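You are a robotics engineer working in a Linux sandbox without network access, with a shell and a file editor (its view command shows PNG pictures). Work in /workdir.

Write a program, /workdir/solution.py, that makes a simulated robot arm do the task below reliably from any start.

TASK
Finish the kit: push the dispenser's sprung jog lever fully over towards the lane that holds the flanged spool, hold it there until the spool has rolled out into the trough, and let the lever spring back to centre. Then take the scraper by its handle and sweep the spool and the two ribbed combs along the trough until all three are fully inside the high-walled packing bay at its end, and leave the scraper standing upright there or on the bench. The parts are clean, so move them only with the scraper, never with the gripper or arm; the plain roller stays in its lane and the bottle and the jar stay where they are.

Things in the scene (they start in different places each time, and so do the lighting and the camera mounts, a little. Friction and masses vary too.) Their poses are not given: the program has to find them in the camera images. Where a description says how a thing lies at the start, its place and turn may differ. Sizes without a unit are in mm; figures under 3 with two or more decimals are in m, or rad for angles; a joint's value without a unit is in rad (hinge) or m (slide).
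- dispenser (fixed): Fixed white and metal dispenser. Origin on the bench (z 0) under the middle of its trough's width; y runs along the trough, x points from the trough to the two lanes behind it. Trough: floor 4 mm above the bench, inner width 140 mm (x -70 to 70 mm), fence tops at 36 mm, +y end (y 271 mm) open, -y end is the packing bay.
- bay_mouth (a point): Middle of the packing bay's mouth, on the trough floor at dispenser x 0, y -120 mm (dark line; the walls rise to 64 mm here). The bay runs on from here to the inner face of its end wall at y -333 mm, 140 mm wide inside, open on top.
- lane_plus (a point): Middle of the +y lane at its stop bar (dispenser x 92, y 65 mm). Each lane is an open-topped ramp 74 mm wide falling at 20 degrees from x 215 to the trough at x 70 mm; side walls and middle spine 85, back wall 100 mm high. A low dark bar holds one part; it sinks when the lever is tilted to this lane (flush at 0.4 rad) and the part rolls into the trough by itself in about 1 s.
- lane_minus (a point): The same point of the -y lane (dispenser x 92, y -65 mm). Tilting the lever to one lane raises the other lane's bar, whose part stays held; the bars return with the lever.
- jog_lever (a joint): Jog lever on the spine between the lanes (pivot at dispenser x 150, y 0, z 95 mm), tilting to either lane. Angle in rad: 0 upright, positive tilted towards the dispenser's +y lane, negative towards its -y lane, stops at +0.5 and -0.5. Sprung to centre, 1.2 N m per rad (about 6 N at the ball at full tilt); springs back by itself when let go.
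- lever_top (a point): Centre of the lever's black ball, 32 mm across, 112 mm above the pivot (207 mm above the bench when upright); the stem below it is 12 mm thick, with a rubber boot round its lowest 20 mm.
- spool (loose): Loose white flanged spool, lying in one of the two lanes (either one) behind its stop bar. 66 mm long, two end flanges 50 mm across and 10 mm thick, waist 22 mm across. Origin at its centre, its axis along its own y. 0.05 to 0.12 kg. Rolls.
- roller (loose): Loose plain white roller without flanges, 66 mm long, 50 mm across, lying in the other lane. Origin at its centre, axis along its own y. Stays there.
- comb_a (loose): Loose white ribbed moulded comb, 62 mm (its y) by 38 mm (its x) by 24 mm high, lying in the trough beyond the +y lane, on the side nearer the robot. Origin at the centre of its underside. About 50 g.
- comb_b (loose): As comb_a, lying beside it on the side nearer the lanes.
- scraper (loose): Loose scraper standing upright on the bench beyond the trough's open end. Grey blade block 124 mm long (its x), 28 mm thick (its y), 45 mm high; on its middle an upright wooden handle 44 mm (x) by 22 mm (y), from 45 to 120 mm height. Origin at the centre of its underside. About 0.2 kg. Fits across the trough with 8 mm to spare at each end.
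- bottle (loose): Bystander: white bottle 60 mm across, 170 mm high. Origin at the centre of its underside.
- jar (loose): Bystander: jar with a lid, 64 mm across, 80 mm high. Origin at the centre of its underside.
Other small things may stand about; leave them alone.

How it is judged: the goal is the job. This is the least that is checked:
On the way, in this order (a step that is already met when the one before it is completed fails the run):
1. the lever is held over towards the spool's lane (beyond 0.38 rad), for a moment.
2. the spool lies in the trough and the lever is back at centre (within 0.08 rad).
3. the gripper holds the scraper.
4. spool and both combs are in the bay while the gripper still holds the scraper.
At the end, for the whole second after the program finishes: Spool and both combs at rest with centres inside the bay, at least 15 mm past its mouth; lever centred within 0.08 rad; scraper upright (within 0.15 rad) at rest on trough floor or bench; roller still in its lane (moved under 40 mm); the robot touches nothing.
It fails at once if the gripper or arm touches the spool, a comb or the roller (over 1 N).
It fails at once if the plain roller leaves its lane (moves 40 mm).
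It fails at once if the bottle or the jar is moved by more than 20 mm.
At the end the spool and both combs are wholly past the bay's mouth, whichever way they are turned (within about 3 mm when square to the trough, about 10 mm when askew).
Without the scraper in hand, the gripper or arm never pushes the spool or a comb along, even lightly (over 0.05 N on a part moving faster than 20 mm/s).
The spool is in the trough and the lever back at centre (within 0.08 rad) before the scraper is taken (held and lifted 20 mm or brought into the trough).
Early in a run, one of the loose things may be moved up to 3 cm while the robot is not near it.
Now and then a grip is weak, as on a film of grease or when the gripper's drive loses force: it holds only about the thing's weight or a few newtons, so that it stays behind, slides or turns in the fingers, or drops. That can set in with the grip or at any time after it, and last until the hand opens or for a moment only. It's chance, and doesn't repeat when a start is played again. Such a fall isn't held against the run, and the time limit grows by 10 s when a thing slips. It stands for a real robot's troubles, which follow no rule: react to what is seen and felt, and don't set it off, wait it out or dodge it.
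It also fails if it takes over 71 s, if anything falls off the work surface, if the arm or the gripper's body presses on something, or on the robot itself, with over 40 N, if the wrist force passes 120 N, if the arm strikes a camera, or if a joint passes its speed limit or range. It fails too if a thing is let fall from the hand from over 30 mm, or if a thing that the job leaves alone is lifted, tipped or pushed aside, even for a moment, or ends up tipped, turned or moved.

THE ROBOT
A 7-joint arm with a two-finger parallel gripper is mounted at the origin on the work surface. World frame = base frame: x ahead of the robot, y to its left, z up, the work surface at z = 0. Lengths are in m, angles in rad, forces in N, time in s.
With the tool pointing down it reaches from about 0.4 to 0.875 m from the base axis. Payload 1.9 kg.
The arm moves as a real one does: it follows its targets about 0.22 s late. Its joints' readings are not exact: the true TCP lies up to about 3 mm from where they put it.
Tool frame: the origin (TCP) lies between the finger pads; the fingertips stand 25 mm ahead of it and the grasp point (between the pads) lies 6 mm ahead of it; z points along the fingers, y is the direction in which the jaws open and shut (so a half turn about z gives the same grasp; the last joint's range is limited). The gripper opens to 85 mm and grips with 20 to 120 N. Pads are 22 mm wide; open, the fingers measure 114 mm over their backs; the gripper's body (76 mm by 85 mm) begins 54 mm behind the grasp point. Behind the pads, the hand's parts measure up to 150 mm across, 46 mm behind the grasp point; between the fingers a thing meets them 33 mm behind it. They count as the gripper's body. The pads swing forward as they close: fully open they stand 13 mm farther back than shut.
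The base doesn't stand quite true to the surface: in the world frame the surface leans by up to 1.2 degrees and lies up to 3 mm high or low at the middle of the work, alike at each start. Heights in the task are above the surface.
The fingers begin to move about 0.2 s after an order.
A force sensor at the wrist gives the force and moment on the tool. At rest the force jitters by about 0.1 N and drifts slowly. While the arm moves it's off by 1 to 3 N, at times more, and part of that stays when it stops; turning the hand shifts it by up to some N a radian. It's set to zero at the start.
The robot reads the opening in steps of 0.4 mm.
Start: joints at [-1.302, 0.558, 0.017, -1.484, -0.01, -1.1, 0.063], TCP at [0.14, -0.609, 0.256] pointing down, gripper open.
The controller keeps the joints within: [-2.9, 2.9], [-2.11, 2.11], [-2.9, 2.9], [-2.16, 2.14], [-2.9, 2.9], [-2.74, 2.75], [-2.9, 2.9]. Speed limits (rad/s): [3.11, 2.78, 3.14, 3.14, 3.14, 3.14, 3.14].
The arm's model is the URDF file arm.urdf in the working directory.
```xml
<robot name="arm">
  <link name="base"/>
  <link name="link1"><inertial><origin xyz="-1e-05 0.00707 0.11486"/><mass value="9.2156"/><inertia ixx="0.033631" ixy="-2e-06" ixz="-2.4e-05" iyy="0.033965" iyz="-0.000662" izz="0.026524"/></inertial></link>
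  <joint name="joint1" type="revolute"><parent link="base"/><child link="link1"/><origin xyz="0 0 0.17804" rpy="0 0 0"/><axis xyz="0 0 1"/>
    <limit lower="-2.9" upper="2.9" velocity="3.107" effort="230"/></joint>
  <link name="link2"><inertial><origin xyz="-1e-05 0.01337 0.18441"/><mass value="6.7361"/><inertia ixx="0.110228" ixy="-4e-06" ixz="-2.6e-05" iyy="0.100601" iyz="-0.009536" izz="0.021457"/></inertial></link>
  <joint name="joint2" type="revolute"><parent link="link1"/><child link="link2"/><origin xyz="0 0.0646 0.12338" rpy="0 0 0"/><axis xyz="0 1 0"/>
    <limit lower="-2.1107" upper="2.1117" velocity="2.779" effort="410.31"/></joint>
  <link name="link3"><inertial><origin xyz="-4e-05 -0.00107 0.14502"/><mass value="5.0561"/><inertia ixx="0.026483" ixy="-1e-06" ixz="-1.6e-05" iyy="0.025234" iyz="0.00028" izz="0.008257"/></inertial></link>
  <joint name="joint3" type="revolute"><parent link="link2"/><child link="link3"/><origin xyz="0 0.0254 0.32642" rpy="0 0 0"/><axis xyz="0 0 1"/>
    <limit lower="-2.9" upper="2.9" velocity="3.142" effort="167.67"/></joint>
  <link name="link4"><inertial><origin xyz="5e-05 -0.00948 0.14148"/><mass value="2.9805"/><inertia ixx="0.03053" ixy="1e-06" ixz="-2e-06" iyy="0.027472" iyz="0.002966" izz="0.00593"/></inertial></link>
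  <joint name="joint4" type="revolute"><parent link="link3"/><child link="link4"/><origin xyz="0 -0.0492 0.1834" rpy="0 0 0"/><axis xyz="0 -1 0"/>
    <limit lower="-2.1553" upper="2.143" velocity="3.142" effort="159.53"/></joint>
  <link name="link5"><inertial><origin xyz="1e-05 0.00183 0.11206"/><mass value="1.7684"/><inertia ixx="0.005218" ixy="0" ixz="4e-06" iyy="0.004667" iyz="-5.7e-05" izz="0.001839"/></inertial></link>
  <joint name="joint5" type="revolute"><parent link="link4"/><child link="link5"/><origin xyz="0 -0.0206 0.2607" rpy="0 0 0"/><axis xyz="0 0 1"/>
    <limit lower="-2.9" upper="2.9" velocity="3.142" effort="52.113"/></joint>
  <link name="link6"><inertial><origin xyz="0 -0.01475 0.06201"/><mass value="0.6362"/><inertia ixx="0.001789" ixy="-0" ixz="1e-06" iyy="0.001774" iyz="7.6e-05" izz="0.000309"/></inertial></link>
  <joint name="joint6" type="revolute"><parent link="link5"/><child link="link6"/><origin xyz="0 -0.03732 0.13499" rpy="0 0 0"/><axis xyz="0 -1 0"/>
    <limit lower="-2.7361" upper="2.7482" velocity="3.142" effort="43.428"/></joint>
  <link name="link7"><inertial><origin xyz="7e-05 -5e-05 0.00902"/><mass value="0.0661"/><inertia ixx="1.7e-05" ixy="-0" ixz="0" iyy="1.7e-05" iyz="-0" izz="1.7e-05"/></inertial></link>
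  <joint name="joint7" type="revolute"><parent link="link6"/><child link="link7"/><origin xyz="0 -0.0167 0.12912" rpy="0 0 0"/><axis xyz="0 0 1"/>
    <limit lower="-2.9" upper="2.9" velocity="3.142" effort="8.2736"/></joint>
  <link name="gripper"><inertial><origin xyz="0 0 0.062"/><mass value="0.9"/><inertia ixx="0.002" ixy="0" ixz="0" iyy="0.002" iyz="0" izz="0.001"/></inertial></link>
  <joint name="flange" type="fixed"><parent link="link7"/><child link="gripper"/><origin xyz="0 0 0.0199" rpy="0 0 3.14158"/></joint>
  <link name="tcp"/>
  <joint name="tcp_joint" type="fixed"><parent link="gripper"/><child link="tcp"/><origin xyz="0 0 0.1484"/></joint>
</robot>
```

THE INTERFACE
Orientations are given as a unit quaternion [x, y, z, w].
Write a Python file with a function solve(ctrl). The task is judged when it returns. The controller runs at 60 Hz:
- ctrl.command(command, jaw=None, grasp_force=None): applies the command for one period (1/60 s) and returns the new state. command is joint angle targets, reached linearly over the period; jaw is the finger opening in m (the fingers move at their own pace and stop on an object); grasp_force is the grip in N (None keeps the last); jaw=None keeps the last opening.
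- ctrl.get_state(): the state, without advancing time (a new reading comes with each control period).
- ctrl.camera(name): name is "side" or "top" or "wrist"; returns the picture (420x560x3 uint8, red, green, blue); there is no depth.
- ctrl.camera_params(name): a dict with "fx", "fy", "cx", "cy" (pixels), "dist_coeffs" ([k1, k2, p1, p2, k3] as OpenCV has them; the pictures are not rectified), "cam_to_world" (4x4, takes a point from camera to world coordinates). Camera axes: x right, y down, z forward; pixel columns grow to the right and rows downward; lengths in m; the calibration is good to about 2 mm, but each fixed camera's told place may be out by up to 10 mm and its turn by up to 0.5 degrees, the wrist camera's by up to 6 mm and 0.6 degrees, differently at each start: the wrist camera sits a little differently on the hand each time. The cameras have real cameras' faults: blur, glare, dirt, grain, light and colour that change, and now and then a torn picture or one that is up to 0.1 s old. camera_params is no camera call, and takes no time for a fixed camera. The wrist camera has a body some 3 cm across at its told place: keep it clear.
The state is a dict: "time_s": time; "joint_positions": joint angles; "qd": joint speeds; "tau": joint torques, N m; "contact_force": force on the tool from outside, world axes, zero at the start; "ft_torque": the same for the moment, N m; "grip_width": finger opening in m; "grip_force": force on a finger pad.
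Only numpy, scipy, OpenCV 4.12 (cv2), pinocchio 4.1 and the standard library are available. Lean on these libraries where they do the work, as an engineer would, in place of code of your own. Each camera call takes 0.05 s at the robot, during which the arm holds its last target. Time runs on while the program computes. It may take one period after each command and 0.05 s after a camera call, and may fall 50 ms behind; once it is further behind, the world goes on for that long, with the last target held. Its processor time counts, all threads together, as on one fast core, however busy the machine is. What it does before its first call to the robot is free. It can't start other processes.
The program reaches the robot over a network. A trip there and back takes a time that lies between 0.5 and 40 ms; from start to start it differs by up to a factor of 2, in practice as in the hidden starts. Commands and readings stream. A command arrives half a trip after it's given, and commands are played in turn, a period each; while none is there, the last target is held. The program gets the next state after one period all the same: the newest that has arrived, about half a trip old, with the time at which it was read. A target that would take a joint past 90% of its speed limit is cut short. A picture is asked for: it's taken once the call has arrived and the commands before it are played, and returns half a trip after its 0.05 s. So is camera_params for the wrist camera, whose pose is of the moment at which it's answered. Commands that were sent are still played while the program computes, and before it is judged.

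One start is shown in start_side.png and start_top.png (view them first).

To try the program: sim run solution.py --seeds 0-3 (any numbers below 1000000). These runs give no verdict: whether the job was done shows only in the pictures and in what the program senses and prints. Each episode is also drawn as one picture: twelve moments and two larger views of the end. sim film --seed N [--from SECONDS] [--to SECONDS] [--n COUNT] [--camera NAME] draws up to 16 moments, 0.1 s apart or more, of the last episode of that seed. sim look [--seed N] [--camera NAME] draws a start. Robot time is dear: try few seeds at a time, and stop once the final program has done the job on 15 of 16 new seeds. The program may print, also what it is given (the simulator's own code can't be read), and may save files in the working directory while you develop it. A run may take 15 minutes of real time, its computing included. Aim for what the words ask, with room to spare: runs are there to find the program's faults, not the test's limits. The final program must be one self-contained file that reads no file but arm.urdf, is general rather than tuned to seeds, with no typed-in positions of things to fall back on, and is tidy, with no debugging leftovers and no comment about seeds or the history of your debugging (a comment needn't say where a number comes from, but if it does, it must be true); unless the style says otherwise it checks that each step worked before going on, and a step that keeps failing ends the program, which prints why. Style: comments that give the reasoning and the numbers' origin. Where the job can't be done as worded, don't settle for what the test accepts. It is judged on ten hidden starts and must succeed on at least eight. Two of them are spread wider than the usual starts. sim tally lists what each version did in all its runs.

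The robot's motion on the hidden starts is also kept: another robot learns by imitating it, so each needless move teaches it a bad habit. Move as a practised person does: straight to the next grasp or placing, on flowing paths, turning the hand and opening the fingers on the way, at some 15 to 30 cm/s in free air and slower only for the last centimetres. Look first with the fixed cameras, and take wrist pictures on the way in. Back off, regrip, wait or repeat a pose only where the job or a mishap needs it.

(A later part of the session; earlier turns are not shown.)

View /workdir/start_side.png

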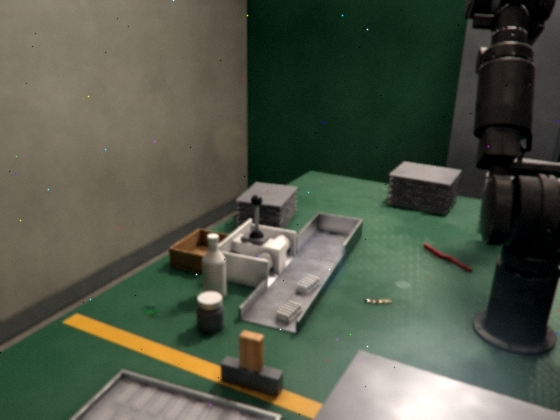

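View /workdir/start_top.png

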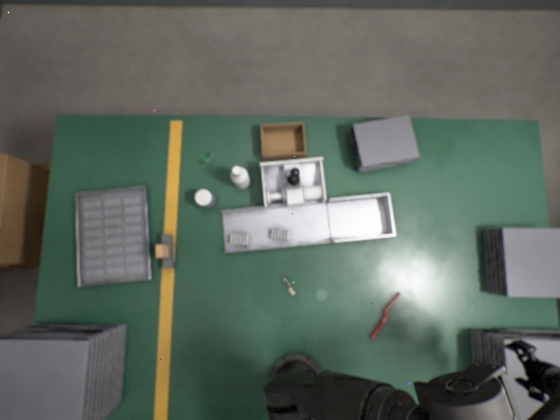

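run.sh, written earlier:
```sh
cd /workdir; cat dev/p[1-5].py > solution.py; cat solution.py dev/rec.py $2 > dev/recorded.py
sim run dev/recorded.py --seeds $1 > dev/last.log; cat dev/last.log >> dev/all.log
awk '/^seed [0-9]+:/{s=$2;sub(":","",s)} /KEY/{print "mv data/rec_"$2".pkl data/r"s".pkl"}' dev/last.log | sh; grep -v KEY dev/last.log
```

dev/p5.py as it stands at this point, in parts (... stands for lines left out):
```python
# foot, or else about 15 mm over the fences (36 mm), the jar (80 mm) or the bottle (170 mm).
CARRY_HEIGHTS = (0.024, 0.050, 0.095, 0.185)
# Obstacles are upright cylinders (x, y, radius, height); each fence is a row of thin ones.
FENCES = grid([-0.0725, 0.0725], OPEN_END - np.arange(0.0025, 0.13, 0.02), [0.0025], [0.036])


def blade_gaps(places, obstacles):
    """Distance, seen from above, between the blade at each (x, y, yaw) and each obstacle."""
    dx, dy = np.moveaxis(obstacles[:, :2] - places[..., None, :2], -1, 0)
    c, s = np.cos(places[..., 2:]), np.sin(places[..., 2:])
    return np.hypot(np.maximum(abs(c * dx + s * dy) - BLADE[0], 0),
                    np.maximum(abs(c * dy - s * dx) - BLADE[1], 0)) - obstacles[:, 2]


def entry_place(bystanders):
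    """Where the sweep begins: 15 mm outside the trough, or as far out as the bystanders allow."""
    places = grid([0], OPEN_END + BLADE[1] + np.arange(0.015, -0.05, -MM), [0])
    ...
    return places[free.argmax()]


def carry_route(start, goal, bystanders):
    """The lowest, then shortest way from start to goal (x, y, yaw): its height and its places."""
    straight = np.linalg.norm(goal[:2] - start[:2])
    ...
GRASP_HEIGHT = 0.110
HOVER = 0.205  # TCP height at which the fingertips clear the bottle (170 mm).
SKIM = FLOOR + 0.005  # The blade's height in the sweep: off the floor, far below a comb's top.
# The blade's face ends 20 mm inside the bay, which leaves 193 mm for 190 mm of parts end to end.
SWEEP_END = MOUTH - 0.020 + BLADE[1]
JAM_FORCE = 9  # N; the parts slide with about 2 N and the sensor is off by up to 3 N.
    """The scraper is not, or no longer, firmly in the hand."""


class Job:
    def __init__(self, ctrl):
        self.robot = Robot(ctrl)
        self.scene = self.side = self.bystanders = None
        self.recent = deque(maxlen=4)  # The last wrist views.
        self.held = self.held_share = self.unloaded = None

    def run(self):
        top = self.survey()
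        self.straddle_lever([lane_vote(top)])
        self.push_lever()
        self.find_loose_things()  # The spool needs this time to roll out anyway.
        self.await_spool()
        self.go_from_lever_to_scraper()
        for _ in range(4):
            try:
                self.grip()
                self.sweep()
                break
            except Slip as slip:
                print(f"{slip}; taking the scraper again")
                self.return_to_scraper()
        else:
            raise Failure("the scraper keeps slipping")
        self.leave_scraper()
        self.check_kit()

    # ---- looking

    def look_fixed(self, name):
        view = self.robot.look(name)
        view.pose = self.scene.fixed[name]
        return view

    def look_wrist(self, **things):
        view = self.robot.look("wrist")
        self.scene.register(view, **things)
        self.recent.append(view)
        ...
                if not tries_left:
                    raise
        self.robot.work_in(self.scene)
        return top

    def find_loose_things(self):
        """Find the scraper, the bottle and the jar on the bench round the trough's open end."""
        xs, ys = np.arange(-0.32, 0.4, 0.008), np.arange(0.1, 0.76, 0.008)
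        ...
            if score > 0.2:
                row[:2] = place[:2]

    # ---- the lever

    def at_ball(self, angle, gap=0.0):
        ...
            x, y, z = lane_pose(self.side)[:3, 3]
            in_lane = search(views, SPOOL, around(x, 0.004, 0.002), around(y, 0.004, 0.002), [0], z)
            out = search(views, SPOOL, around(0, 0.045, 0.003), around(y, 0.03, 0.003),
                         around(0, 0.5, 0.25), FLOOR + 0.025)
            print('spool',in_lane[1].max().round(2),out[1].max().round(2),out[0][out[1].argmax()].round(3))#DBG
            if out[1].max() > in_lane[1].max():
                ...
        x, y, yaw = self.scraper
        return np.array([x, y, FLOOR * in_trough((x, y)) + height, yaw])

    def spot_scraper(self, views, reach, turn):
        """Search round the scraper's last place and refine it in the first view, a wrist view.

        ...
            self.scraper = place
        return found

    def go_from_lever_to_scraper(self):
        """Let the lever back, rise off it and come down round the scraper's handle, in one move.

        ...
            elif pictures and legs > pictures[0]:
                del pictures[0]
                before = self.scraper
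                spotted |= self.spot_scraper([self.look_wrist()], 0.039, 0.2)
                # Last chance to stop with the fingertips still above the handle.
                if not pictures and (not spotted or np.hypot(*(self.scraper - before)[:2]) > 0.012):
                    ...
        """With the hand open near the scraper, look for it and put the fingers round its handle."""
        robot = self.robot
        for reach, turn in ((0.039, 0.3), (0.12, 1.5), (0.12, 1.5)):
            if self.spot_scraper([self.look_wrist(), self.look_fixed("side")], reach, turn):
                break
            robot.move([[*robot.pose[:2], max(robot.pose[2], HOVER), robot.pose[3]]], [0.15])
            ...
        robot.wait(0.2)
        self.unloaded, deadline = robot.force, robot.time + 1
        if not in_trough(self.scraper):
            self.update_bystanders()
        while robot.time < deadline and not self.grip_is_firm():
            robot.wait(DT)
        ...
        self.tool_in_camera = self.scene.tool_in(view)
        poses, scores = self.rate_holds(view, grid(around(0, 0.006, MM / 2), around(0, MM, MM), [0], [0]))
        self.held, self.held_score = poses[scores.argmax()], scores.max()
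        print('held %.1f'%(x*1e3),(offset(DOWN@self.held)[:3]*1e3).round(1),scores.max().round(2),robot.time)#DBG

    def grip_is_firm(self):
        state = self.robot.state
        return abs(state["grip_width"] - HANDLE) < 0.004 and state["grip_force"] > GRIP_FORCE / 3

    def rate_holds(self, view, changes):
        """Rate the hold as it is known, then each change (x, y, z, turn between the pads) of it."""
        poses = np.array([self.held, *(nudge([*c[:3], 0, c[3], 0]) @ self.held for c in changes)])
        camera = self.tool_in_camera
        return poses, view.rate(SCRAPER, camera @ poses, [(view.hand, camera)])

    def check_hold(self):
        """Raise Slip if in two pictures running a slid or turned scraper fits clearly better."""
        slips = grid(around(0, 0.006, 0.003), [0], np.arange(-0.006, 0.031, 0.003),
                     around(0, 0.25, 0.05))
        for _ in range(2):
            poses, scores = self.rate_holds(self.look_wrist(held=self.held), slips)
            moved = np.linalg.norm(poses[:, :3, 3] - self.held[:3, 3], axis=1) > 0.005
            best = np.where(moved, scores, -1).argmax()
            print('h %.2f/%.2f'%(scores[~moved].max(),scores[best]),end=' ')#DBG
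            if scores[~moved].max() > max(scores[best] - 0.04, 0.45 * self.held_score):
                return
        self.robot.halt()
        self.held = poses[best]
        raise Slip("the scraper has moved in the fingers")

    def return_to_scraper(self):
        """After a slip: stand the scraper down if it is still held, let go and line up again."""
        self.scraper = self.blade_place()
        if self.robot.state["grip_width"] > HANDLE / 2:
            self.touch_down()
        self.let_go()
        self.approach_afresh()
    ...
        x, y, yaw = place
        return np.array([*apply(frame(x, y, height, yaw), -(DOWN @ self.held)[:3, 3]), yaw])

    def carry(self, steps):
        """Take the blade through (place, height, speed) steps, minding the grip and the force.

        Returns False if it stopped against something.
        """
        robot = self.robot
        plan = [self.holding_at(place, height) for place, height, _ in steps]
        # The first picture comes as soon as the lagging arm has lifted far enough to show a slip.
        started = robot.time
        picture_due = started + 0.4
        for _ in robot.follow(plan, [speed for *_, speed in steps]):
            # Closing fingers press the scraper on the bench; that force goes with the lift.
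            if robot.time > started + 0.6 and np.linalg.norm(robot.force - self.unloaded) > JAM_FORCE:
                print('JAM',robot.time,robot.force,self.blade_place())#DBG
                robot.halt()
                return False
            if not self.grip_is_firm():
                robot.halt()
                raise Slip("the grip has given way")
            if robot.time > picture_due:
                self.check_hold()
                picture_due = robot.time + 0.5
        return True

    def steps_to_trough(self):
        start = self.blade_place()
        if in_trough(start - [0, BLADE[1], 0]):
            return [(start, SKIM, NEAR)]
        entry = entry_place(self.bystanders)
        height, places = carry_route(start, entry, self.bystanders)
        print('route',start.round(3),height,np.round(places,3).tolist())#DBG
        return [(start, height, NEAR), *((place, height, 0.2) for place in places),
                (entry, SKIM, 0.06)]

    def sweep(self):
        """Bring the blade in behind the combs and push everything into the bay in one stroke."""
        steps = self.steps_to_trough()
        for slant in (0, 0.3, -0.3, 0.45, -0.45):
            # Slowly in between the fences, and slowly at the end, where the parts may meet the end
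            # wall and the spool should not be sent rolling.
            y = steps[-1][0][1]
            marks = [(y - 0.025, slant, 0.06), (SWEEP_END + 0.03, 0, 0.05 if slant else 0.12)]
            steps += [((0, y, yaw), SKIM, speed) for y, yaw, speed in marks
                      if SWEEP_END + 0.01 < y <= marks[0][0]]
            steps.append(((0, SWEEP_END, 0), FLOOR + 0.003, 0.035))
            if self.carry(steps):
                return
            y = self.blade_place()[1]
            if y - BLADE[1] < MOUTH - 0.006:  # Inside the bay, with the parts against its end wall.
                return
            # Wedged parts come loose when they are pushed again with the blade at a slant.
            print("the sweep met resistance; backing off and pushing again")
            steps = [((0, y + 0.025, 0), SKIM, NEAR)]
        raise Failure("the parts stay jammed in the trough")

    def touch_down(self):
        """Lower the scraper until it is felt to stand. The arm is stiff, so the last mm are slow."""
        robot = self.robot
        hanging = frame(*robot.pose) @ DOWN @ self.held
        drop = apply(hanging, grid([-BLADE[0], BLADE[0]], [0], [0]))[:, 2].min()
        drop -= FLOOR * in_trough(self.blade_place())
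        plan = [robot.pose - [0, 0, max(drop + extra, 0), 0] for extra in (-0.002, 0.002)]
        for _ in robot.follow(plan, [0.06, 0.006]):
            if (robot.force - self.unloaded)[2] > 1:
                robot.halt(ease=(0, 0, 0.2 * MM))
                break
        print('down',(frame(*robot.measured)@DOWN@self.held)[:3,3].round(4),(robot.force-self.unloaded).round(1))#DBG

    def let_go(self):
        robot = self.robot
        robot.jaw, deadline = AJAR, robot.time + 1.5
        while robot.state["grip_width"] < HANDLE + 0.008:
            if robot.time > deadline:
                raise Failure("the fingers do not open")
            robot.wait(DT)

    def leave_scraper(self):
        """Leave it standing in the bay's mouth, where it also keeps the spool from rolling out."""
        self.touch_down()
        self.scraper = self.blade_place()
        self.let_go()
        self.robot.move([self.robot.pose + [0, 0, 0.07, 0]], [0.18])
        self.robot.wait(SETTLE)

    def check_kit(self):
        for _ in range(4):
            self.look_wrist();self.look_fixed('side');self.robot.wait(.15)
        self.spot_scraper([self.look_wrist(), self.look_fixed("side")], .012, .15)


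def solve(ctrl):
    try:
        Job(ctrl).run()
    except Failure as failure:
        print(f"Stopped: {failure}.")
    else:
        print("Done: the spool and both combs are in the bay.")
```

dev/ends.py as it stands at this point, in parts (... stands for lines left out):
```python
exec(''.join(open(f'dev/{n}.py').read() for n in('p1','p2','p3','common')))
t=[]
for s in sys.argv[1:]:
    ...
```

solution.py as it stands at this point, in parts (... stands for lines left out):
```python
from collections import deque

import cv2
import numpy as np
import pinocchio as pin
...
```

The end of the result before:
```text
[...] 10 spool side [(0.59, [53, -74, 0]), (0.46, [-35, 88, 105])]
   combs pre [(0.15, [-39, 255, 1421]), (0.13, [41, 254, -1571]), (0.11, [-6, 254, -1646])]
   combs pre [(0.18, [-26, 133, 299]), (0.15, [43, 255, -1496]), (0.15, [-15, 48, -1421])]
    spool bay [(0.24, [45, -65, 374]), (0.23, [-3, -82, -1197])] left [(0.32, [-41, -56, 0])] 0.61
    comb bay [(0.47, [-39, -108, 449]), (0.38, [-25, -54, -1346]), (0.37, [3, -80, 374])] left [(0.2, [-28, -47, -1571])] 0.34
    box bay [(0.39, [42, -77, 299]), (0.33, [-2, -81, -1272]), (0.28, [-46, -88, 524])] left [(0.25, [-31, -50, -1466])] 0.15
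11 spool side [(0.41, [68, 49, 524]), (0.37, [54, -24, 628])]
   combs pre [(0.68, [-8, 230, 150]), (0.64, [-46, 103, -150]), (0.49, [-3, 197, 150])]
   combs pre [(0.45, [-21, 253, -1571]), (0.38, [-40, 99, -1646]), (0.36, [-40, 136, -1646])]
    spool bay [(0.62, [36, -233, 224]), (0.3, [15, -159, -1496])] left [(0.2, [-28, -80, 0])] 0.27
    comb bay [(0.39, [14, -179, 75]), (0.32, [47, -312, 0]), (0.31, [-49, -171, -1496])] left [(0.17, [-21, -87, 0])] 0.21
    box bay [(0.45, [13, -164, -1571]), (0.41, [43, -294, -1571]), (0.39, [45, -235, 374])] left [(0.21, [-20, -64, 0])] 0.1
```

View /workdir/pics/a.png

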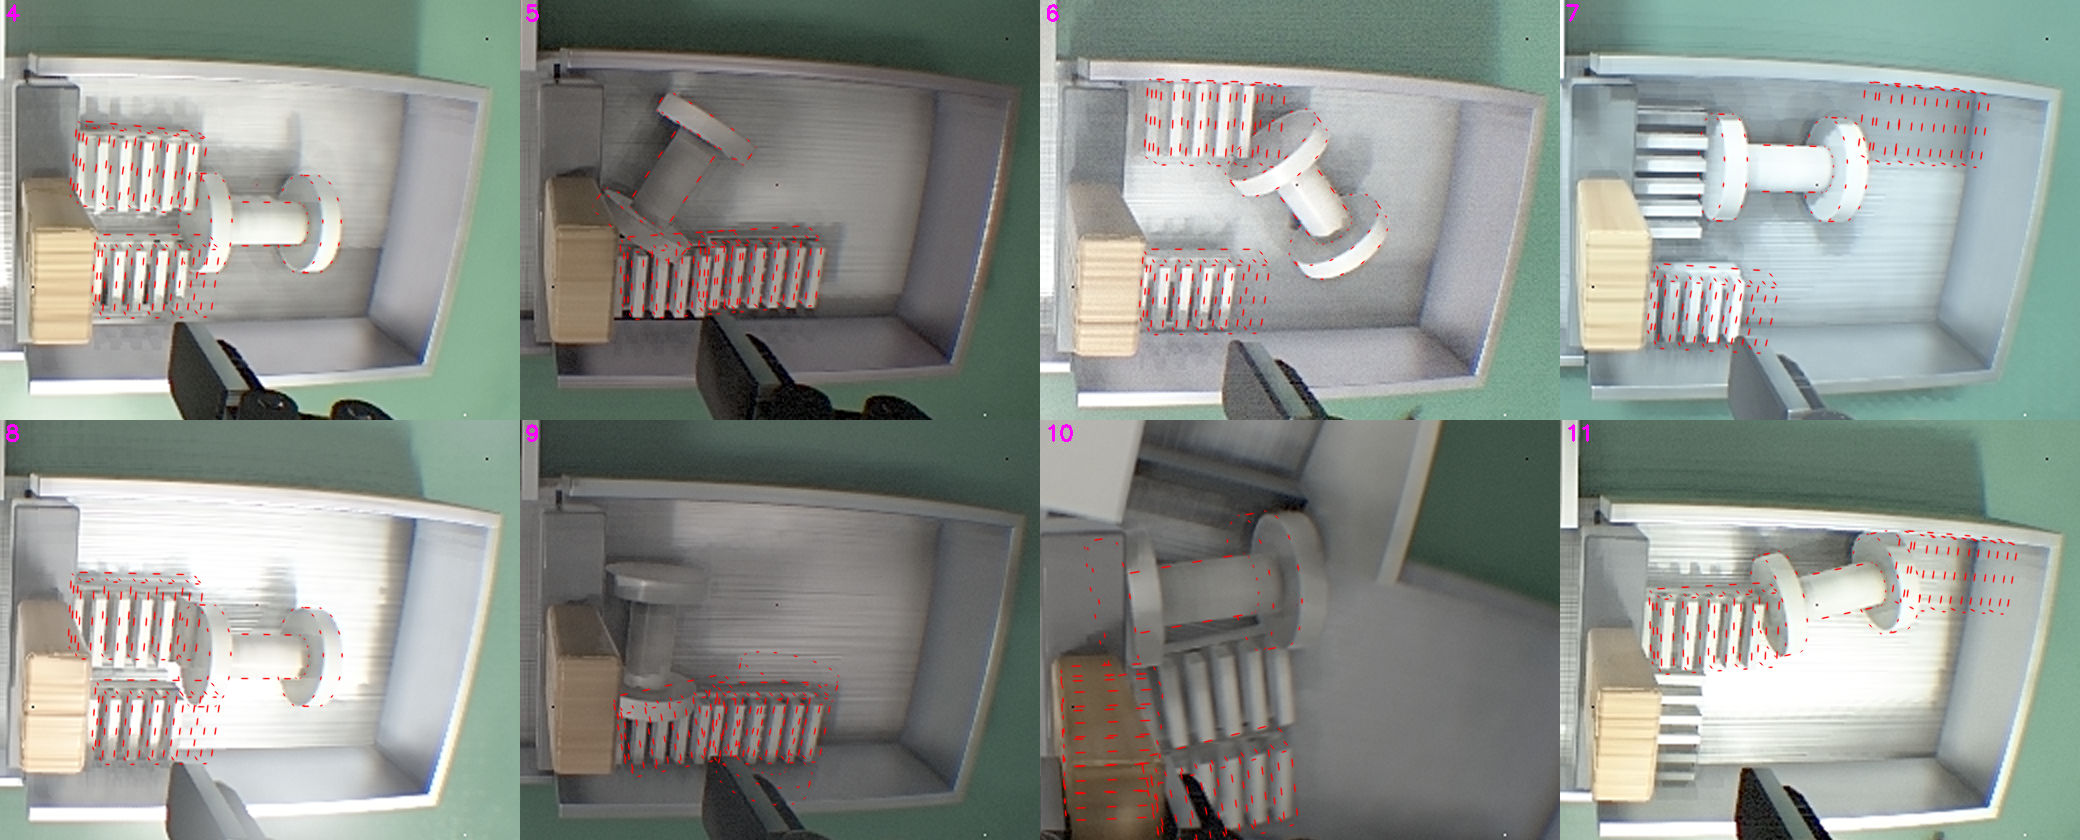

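```bash
cd /workdir; python - <<'E'
exec(open('dev/ed.py').read())
sub('p2','BAL=.8\n','','** BAL','** 0.8')
s=open('dev/p5.py').read()
def cut(a,b,new):
    global s
    i=s.index(a);j=s.index(b,i);s=s[:i]+new+s[j:]
cut('def entry_place','def carry_route','''def entry_place(bystanders, outside=0.015, gap=0.011):
    """Where the sweep begins: outside the trough, or as far out as a gap to the bystanders allows."""
    places = grid([0], OPEN_END + BLADE[1] + np.arange(outside, -0.05, -MM), [0])
    free = blade_gaps(places, bystanders).min(1) > gap
    if not free.any():
        raise Failure("there is no room for the scraper at the trough's open end")
    return places[free.argmax()]


def rolling_stroke(spool):
    """The blade's first and last place to roll the spool away from the lanes, or None if none fits.

    The blade (28 mm) rests on the waist between the flanges (46 mm apart). The waist's top moves
    36 mm for 25 mm of the spool's travel. Contact near the handle twists the grip least.
    """
    forward = np.array([np.cos(spool[2]), np.sin(spool[2]), 0])
    for off_centre in (0.01, 0.022, 0.034, 0.046):
        stroke = spool - np.outer([off_centre, off_centre + 0.04], forward)
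        if blade_gaps(stroke, HIGH_WALLS).min() > 0.003:
            return stroke
    return None


def reach_towards_lanes(spool):
    """Largest x of the spool at (x, y, yaw). Past 70 mm a flange can catch on a lane's wall."""
    return spool[0] + 0.025 * abs(np.cos(spool[2])) + 0.033 * abs(np.sin(spool[2]))


''')
s=s.replace('''[0.0025], [0.036])
''','''[0.0025], [0.036])
HIGH_WALLS = np.vstack([
    grid([-0.0725, 0.0725], MOUTH - np.arange(0.0025, 0.1, 0.005), [0.0025], [0.064]),
    grid(np.arange(0.0725, 0.14, 0.005), [-0.1045, -0.0255, -0.009, 0.009, 0.0255, 0.1045],
         [0.0025], [0.085])])
''')
cut('class Job:','    # ---- looking','''class Job:
    """The steps of the task, each checked before the next."""

    def __init__(self, ctrl):
        self.robot = Robot(ctrl)
        self.scene = None
        self.side = None  # +1 or -1: the spool's lane.
        self.scraper = None  # (x, y, yaw) where it was last known to stand.
        self.bystanders = None  # The jar and the bottle as obstacles.
        self.recent = deque(maxlen=6)  # The latest views.
        self.spool_may_catch = False
        self.unloaded = None  # The force sensor's reading with the hand empty.
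        self.held = None  # The scraper's pose in the tool frame.
        self.tool_in_camera = self.held_score = None  # How it looked when it was gripped.

    def run(self):
        first_views = self.survey()
        self.straddle_lever([lane_vote(first_views[0])])
        self.push_lever()
        self.find_loose_things(first_views)  # The spool needs this time to roll out anyway.
        self.await_spool()
        self.go_from_lever_to_scraper()
        for _ in range(5):
            try:
                self.grip()
                self.sweep()
                break
            except Slip as slip:
                print(f"Taking the scraper again: {slip}.")
                self.return_to_scraper()
        else:
            raise Failure("the scraper keeps slipping")
        self.leave_scraper()
        self.check_kit()

''')
s=s.replace('''        view.pose = self.scene.fixed[name]
''','''        view.pose = self.scene.fixed[name]
        self.recent.append(view)
''').replace("        return top\n","        return top, side\n")
cut('    def find_loose_things','    # ---- the lever','''    def find_loose_things(self, first_views):
        """Find the bottle, the jar and the scraper on the bench round the trough's open end."""
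        xs, ys = np.arange(-0.32, 0.4, 0.008), np.arange(0.1, 0.76, 0.008)
        # By now the arm may hide the bottle from above, hence the first views. The bottle's body
        # looks much like the jar, so the jar is the best match elsewhere.
        bottle = best_places(first_views, BOTTLE, xs, ys, [0])[0]
        jar = next(found for found in best_places(first_views, JAR, xs, ys, [0], count=5)
                   if np.linalg.norm(found[1] - bottle[1]) > 0.05)
        if min(bottle[0], jar[0]) < 0.25:
            raise Failure("the bottle and the jar are not both seen")
        self.bystanders = np.array([[*jar[1][:2], 0.032, 0.08], [*bottle[1][:2], 0.03, 0.17]])
        for _ in range(3):
            views = [self.look_fixed("top"), self.look_fixed("side")]
            score, self.scraper = best_places(views, SCRAPER, xs[xs < 0.28], ys[ys > OPEN_END],
                                              half_turn(12))[0]
            print('loose',[(round(float(a),2),(b*1e3).round().tolist()) for a,b in((score,self.scraper),bottle,jar)])#DBG
            if score > 0.4:
                return
        raise Failure("the scraper is not seen")

    def review_surroundings(self):
        """The jar or the bottle may have been moved by 3 cm, and the spool has come to rest."""
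        side = self.look_fixed("side")
        for row, shape in zip(self.bystanders, (JAR, BOTTLE)):
            xs, ys = (around(v, 0.036, 0.004) for v in row[:2])
            old=row[:2].copy()#DBG
            row[:2] = best_places(self.recent, shape, xs, ys, [0], count=1)[0][1][:2]
            print('by',((row[:2]-old)*1e3).round(),end=' ')#DBG
        xs, ys = np.arange(-0.045, 0.068, 0.004), around(lane_pose(self.side)[1, 3], 0.02, 0.004)
        spool = best_places([side], SPOOL, xs, ys, around(0, 0.6, 0.3), SPOOL_HEIGHT, count=1)[0][1]
        print('rest',spool.round(3))#DBG
        self.spool_may_catch = reach_towards_lanes(spool) > 0.062

''')
s=s.replace('self.update_bystanders()','self.review_surroundings()').replace('FLOOR + 0.025)','SPOOL_HEIGHT)')
cut('    def spot_scraper','    def go_from','''    def spot_scraper(self, view, reach, turn, also=()):
        """Search a wrist view round the scraper's last place; says whether it was found standing.

        Other views may help to choose the place, but only the wrist view is fit to measure it.
        """
        place = self.scraper
        for views, reach, turn in [([view, *also], reach, turn)] + [([view], 0.012, 0.1)] * bool(also):
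            x, y, yaw = place
            score, place = best_places(views, SCRAPER, around(x, reach, 0.003), around(y, reach, 0.003),
                                       around(yaw, turn, 0.1), FLOOR * in_trough(place), count=1)[0]
        place, share = fit_standing_scraper(view, place)
        print('spot',round(score,2),round(share,2),((place-self.scraper)*1e3).round(),end=' ')#DBG
        found = score > 0.55 and share > 0.35
        if found:
            self.scraper = place
        return found

''')
s=s.replace("self.spot_scraper([self.look_wrist()], 0.039, 0.2)","self.spot_scraper(self.look_wrist(), 0.039, 0.2)").replace('self.spot_scraper([self.look_wrist(), self.look_fixed("side")], reach, turn)','self.spot_scraper(self.look_wrist(), reach, turn, [self.look_fixed("side")])')
cut('''        print('held %.1f''','    def return_to_scraper','''        print('held %.1f'%(x*1e3),(offset(DOWN@self.held)[:3]*1e3).round(1),scores.max().round(2),robot.time)#DBG
        # Slips are judged against this picture, so take up what misfit is left along the ray.
        poses, scores = self.rate_holds(view, grid(around(0, 2 * MM, MM), [0], around(0, 4 * MM, MM),
                                                   around(0, 0.03, 0.01)))
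        self.tool_in_camera = self.tool_in_camera @ poses[scores.argmax()] @ inv(self.held)

    def grip_is_firm(self, least=GRIP_FORCE / 2):
        state = self.robot.state
        return abs(state["grip_width"] - HANDLE) < 0.004 and state["grip_force"] > least

    def rate_holds(self, view, changes):
        """Rate the hold as it is known, then each change (x, y, z, turn between the pads) of it."""
        poses = np.array([self.held, *(nudge([*c[:3], 0, c[3], 0]) @ self.held for c in changes)])
        camera = self.tool_in_camera
        return poses, view.rate(SCRAPER, camera @ poses, [(view.hand, camera)])

    def check_hold(self):
        """Raise Slip if in two pictures running a slid or turned scraper fits clearly better."""
        slips = grid([0], [0], np.arange(-0.008, 0.031, 0.002), around(0, 0.24, 0.03))
        for _ in range(2):
            poses, scores = self.rate_holds(self.look_wrist(held=self.held), slips)
            moved = np.linalg.norm(poses[:, :3, 3] - self.held[:3, 3], axis=1)
            in_place = scores[moved < 0.0045].max()
            print('h %.2f/%.2f'%(in_place,scores[moved>.0045].max()),end=' ')#DBG
            if in_place > max(scores.max() - 0.06, 0.35 * self.held_score):
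                return
        self.robot.halt()
        self.held = poses[scores.argmax()]
        print('slid',offset(DOWN@self.held).round(3),self.robot.time)#DBG
        raise Slip("it has moved in the fingers")

''')
cut('    def carry(self','    def let_go','''    def carry(self, steps):
        """Take the blade through (place, height, speed) steps, minding the grip and the force.

        Returns False if it stopped against something.
        """
        robot = self.robot
        plan = [self.holding_at(place, height) for place, height, _ in steps]
        # The first picture comes as soon as the lagging arm has lifted far enough to show a slip.
        started = robot.time
        picture_due = started + 0.4
        for _ in robot.follow(plan, [speed for *_, speed in steps]):
            # Closing fingers press the scraper down; that force goes with the lift.
            load = (robot.force - self.unloaded) * [1, 1, robot.time > started + 0.6]
            if np.linalg.norm(load) > JAM_FORCE:
                print('JAM',robot.time,robot.force.round(1),self.blade_place().round(3))#DBG
                robot.halt()
                return False
            if not self.grip_is_firm(least=8):  # N; four times the scraper's weight.
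                print('weak',robot.time,robot.state["grip_width"],robot.state["grip_force"])#DBG
                robot.halt()
                raise Slip("the grip has given way")
            if robot.time > picture_due:
                self.check_hold()
                picture_due = robot.time + 0.5
        return True

    def steps_to_trough(self):
        start = self.blade_place()
        entry = entry_place(self.bystanders)
        if abs(start[0]) < 0.015 and start[1] < entry[1] + 0.005:  # Gripped again on the way.
            return [(start, SKIM, NEAR)]
        height, places = carry_route(start, entry, self.bystanders)
        print('route',start.round(3),height,np.round(places,3).tolist())#DBG
        return [(start, height, NEAR), *((place, height, 0.2) for place in places),
                (entry, SKIM, 0.06)]

    def stroke_from(self, y):
        """The steps of the push from y into the bay.

        It is slow in between the fences, slow where the parts in a row could press a catching
        spool on a lane's wall, and slow at the end, so that the spool is not sent rolling.
        """
        row = lane_pose(self.side)[1, 3] + 0.18 if self.spool_may_catch else BAY_END
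        steps = []
        for to, speed in ((y - 0.025, 0.06), (row, 0.12), (BAY_END, 0.06)):
            to = max(to, SWEEP_END + 0.025)
            if to < y - 0.01:
                y = to
                steps.append(((0, y, 0), SKIM, speed))
        return steps + [((0, SWEEP_END, 0), FLOOR + 0.003, 0.035)]

    def sweep(self):
        """Bring the blade in behind the combs and push everything into the bay in one stroke."""
        robot = self.robot
        steps = self.steps_to_trough()
        slants = cycle((0.45, -0.35))
        for tries_left in range(5, -1, -1):
            if self.carry(steps + self.stroke_from(steps[-1][0][1])):
                return
            y = self.blade_place()[1]
            if y - BLADE[1] < MOUTH - 0.006:  # Inside the bay, with the parts against its end wall.
                robot.move([robot.pose + [0, 2 * MM, 0, 0]], [NEAR])
                return
            height = robot.pose[2] - self.held[2, 3]
            back = (0, min(y + 0.03, entry_place(self.bystanders, 0.04, gap=0.003)[1]), 0)
            if height > SKIM + 0.008:
                print("The blade came down on something; lowering it farther back.")
                steps = [(place, height + 0.008, 0.06) for place in (self.blade_place(), back)]
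                steps.append((back, SKIM, 0.03))
                continue
            robot.move([self.holding_at(back, SKIM)], [NEAR])
            if not tries_left:
                break
            self.spool_may_catch = True
            stroke = self.stroke_for_caught_spool()
            if stroke is not None:
                print("The spool is caught in a lane's mouth; rolling it out.")
                self.roll_spool(*stroke)
                steps = [(stroke[1], OVER_PARTS, NEAR), (back, OVER_PARTS, 0.15), (back, SKIM, 0.07)]
            else:
                print("The parts are wedged; pushing again with the blade at a slant.")
                slant = next(slants)
                steps = [((0, y + 0.012, slant), SKIM, 0.05),
                         ((0, max(y - 0.02, SWEEP_END + 0.03), slant), SKIM, 0.04)]
        raise Failure("the parts stay jammed in the trough")

    def stroke_for_caught_spool(self):
        """If the spool juts into a lane and can be rolled away from it, the stroke that does so."""
        self.robot.wait(SETTLE)
        views = [self.look_wrist(held=self.held)]
        ys = np.arange(-0.1, self.blade_place()[1] - BLADE[1] - 0.025, 0.003)
        if len(ys) == 0:
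            return None
        score, spool = best_places(views, SPOOL, np.arange(0.0, 0.07, 0.003), ys[ys < 0.1],
                                   around(0, 0.9, 0.15), SPOOL_HEIGHT)[0]
        print('caught',round(score,2),spool.round(3),reach_towards_lanes(spool).round(3))#DBG
        return rolling_stroke(spool) if score > 0.2 and reach_towards_lanes(spool) > 0.068 else None

    def roll_spool(self, first, last):
        """Rest the blade on the spool's waist and draw it from the first place to the last."""
        robot = self.robot
        waist = SPOOL_HEIGHT + 0.011
        if not self.carry([(self.blade_place(), OVER_PARTS, NEAR), (first, OVER_PARTS, 0.15),
                           (first, waist + 0.004, 0.05)]):
            return
        hanging = self.feel_down(0.008)
        start = robot.pose.copy()
        travel = self.holding_at(last, 0) - self.holding_at(first, 0)
        for share in np.linspace(0, 1, round(1.2 / DT)):
            # Keep about 5 N on it, with a gain low enough for the stiff and lagging arm.
            start[2] += np.clip(robot.force[2] - hanging - 5, -5, 10) * 0.3 * MM * DT
            robot.send(start + share ** 2 * (3 - 2 * share) * travel)

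    def feel_down(self, depth):
        """Creep down until the blade meets something; returns the vertical force before that.

        The arm is stiff and lags, so it takes a creep of 6 mm/s to keep the touch to some 10 N.
        """
        robot = self.robot
        hanging = robot.force[2]
        for _ in robot.follow([robot.pose - [0, 0, depth, 0]], [0.006]):
            if robot.force[2] > hanging + 3:
                robot.halt()
                break
        print('down',(frame(*robot.measured)@DOWN@self.held)[:3,3].round(4),(robot.force-self.unloaded).round(1))#DBG
        return hanging

    def touch_down(self):
        """Lower the scraper until its lowest corner stands."""
        robot = self.robot
        corners = apply(frame(*robot.pose) @ DOWN @ self.held, grid([-BLADE[0], BLADE[0]], [0], [0]))
        drop = corners[:, 2].min() - FLOOR * in_trough(self.blade_place() - [0, BLADE[1], 0])
        if drop > 0.006:
            robot.move([robot.pose - [0, 0, drop - 0.003, 0]], [0.08])
            drop = 0.003
        self.feel_down(max(drop + 0.002, 0))

''')
cut('    def check_kit','def solve','''    def check_kit(self):
        """The scraper stands in the mouth, nothing is left behind it, and the spool lies still."""
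        view = self.look_wrist()
        if not (self.spot_scraper(view, 0.009, 0.1) or self.spot_scraper(self.look_wrist(), 0.009, 0.1)):
            raise Failure("the scraper is not seen standing in the bay's mouth")
        xs = around(0, 0.048, 0.004)
        x, y, yaw = best_places([view], SPOOL, xs, np.arange(BAY_END + 0.024, MOUTH - 0.03, 0.004),
                                half_turn(12), SPOOL_HEIGHT, count=2)[0][1]
        before = None
        for _ in range(20):
            places, scores = search([view], SPOOL, around(x, 0.02, MM), around(y, 0.02, MM), [yaw],
                                    SPOOL_HEIGHT)
            x, y, _ = places[scores.argmax()]
            print('still',round(x*1e3),round(y*1e3),scores.max().round(2),end=' ')#DBG
            if before and np.hypot(x - before[0], y - before[1]) < 1.5 * MM:
                break
            before = x, y
            self.robot.wait(0.25)
            view = self.look_wrist()
        else:
            raise Failure("the spool does not come to rest")
        # Bunched parts are hard to count in the bay, but a lone one in the trough stands out.
        views, ys = [view, self.look_fixed("side")], np.arange(MOUTH + 0.03, OPEN_END, 0.004)
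        for shape, z in ((SPOOL, SPOOL_HEIGHT), (COMB, FLOOR)):
            print('left',best_places(views, shape, xs, ys, half_turn(8), z, count=1)[0][0].round(2),end=' ')#DBG
            if best_places(views, shape, xs, ys, half_turn(8), z, count=1)[0][0] > 0.36:
                raise Failure("a part seems to be left in the trough")


''')
s=s.replace('''# The blade's face ends''','''SPOOL_HEIGHT = FLOOR + 0.025  # Of its axis.
OVER_PARTS = 0.066  # A blade height 12 mm clear of the spool's flanges.
# The blade's face ends''')
open('dev/p5.py','w').write(s)
sub('p1','import deque\n','import deque\nfrom itertools import cycle\n')
E
sh dev/run.sh 10; cat > dev/jam.py <<'E'
exec(''.join(open(f'dev/{n}.py').read() for n in('p1','p2','p3','common')))
g=lambda a:(255*(a/255)**np.clip(np.log(.45)/np.log(a.mean()/255),.5,1.6)).astype(np.uint8)
V,S,tr=load(sys.argv[1]);a,b=map(float,sys.argv[2:4])
mont([label(g(v.raw[60:380,200:]),'%.1f'%v.t) for v in V if a<v.t<b and v.name=='wrist'],5)
if len(sys.argv)>4: trace(tr,*map(float,sys.argv[4:6]),int(sys.argv[6]))
E
python dev/jam.py 10 16 40 19 24 6
```

View /workdir/pics/a.png

```text
seed 10: ran (21.5 s, 1.2 s of it while the program computed)
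  peaks (forces smoothed over 0.04 s; joint_speed as a share of its limit): {'wrist_N': 14.62, 'joint_speed': 0.46}
  printed:
    votes [-0.64 -0.57 -0.29 -0.84 -0.94]
    lever -1.4 11.0 5.7333
    loose [(0.78, [74.0, 480.0, -1571.0]), (0.64, [190.0, 352.0, 0.0]), (0.63, [144.0, 486.0, 0.0])]
    spool 0.03 0.76 [ 0.027 -0.074  0.   ]
    centre 0.0 0.31
    spot 0.98 0.51 [0. 3. 6.] spot 1.02 0.51 [ -1.   4. -15.] by [-4. -1.] by [4. 0.] rest [ 0.009 -0.076  0.   ]
    held -0.2 [  -0.2    0.  -110.9] 0.69 10.7
    route [ 0.074  0.488 -1.58 ] 0.024 [[0.0, 0.3, 0.0]]
    h 0.67/0.62 h 0.66/0.62 h 0.56/0.50 h 0.60/0.53 h 0.65/0.59 h 0.59/0.53 h 0.49/0.46 h 0.49/0.45 h 0.42/0.39 h 0.43/0.41 down [ 0.0008 -0.1263  0.0034] [-0.   0.  -1.5]
    spot 0.86 0.66 [ 4.  1. -5.] still 12 -233 0.5 still 13 -233 0.49 left 0.16 left 0.21 Done: the spool and both combs are in the bay.
    end at 20.2
seed 10 drawn, picture: /workdir/pics/film_35_10.png
1 run
19.01 [   0.2 -126.   182.9    0. ] [  -1.3 -125.   159.9    0.1] [ 0.4 -0.1 -0.4] 51.9 0.0 [-0. -2.  1.]
19.11 [   0.2 -126.   182.9    0. ] [  -0.8 -125.7  172.2    1.5] [-0.5  0.5  0.5] 51.9 0.0 [ 1. -1.  2.]
19.21 [   0.2 -126.   182.9    0. ] [  -0.2 -125.9  178.6    1.6] [-0.7 -0.1 -0. ] 51.9 0.0 [ 1. -3.  1.]
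19.31 [   0.2 -126.   182.9    0. ] [  -0.3 -125.8  180.6    1.6] [-0.  -0.1  0.2] 51.9 0.0 [-1. -1.  1.]
19.56 [   0.2 -126.   182.9    0. ] [  -0.2 -125.8  182.     0.3] [-0.  -0.3 -0.1] 51.9 0.0 [ 0. -1.  1.]
19.66 [   0.2 -126.   182.9    0. ] [  -0.2 -125.7  182.4   -0.2] [-0.2 -0.4 -0.1] 51.9 0.0 [ 1. -1.  1.]
19.76 [   0.2 -126.   182.9    0. ] [  -0.2 -125.6  182.7   -0.5] [ 0.  -0.2 -0.2] 51.9 0.0 [ 1. -2. -0.]
```

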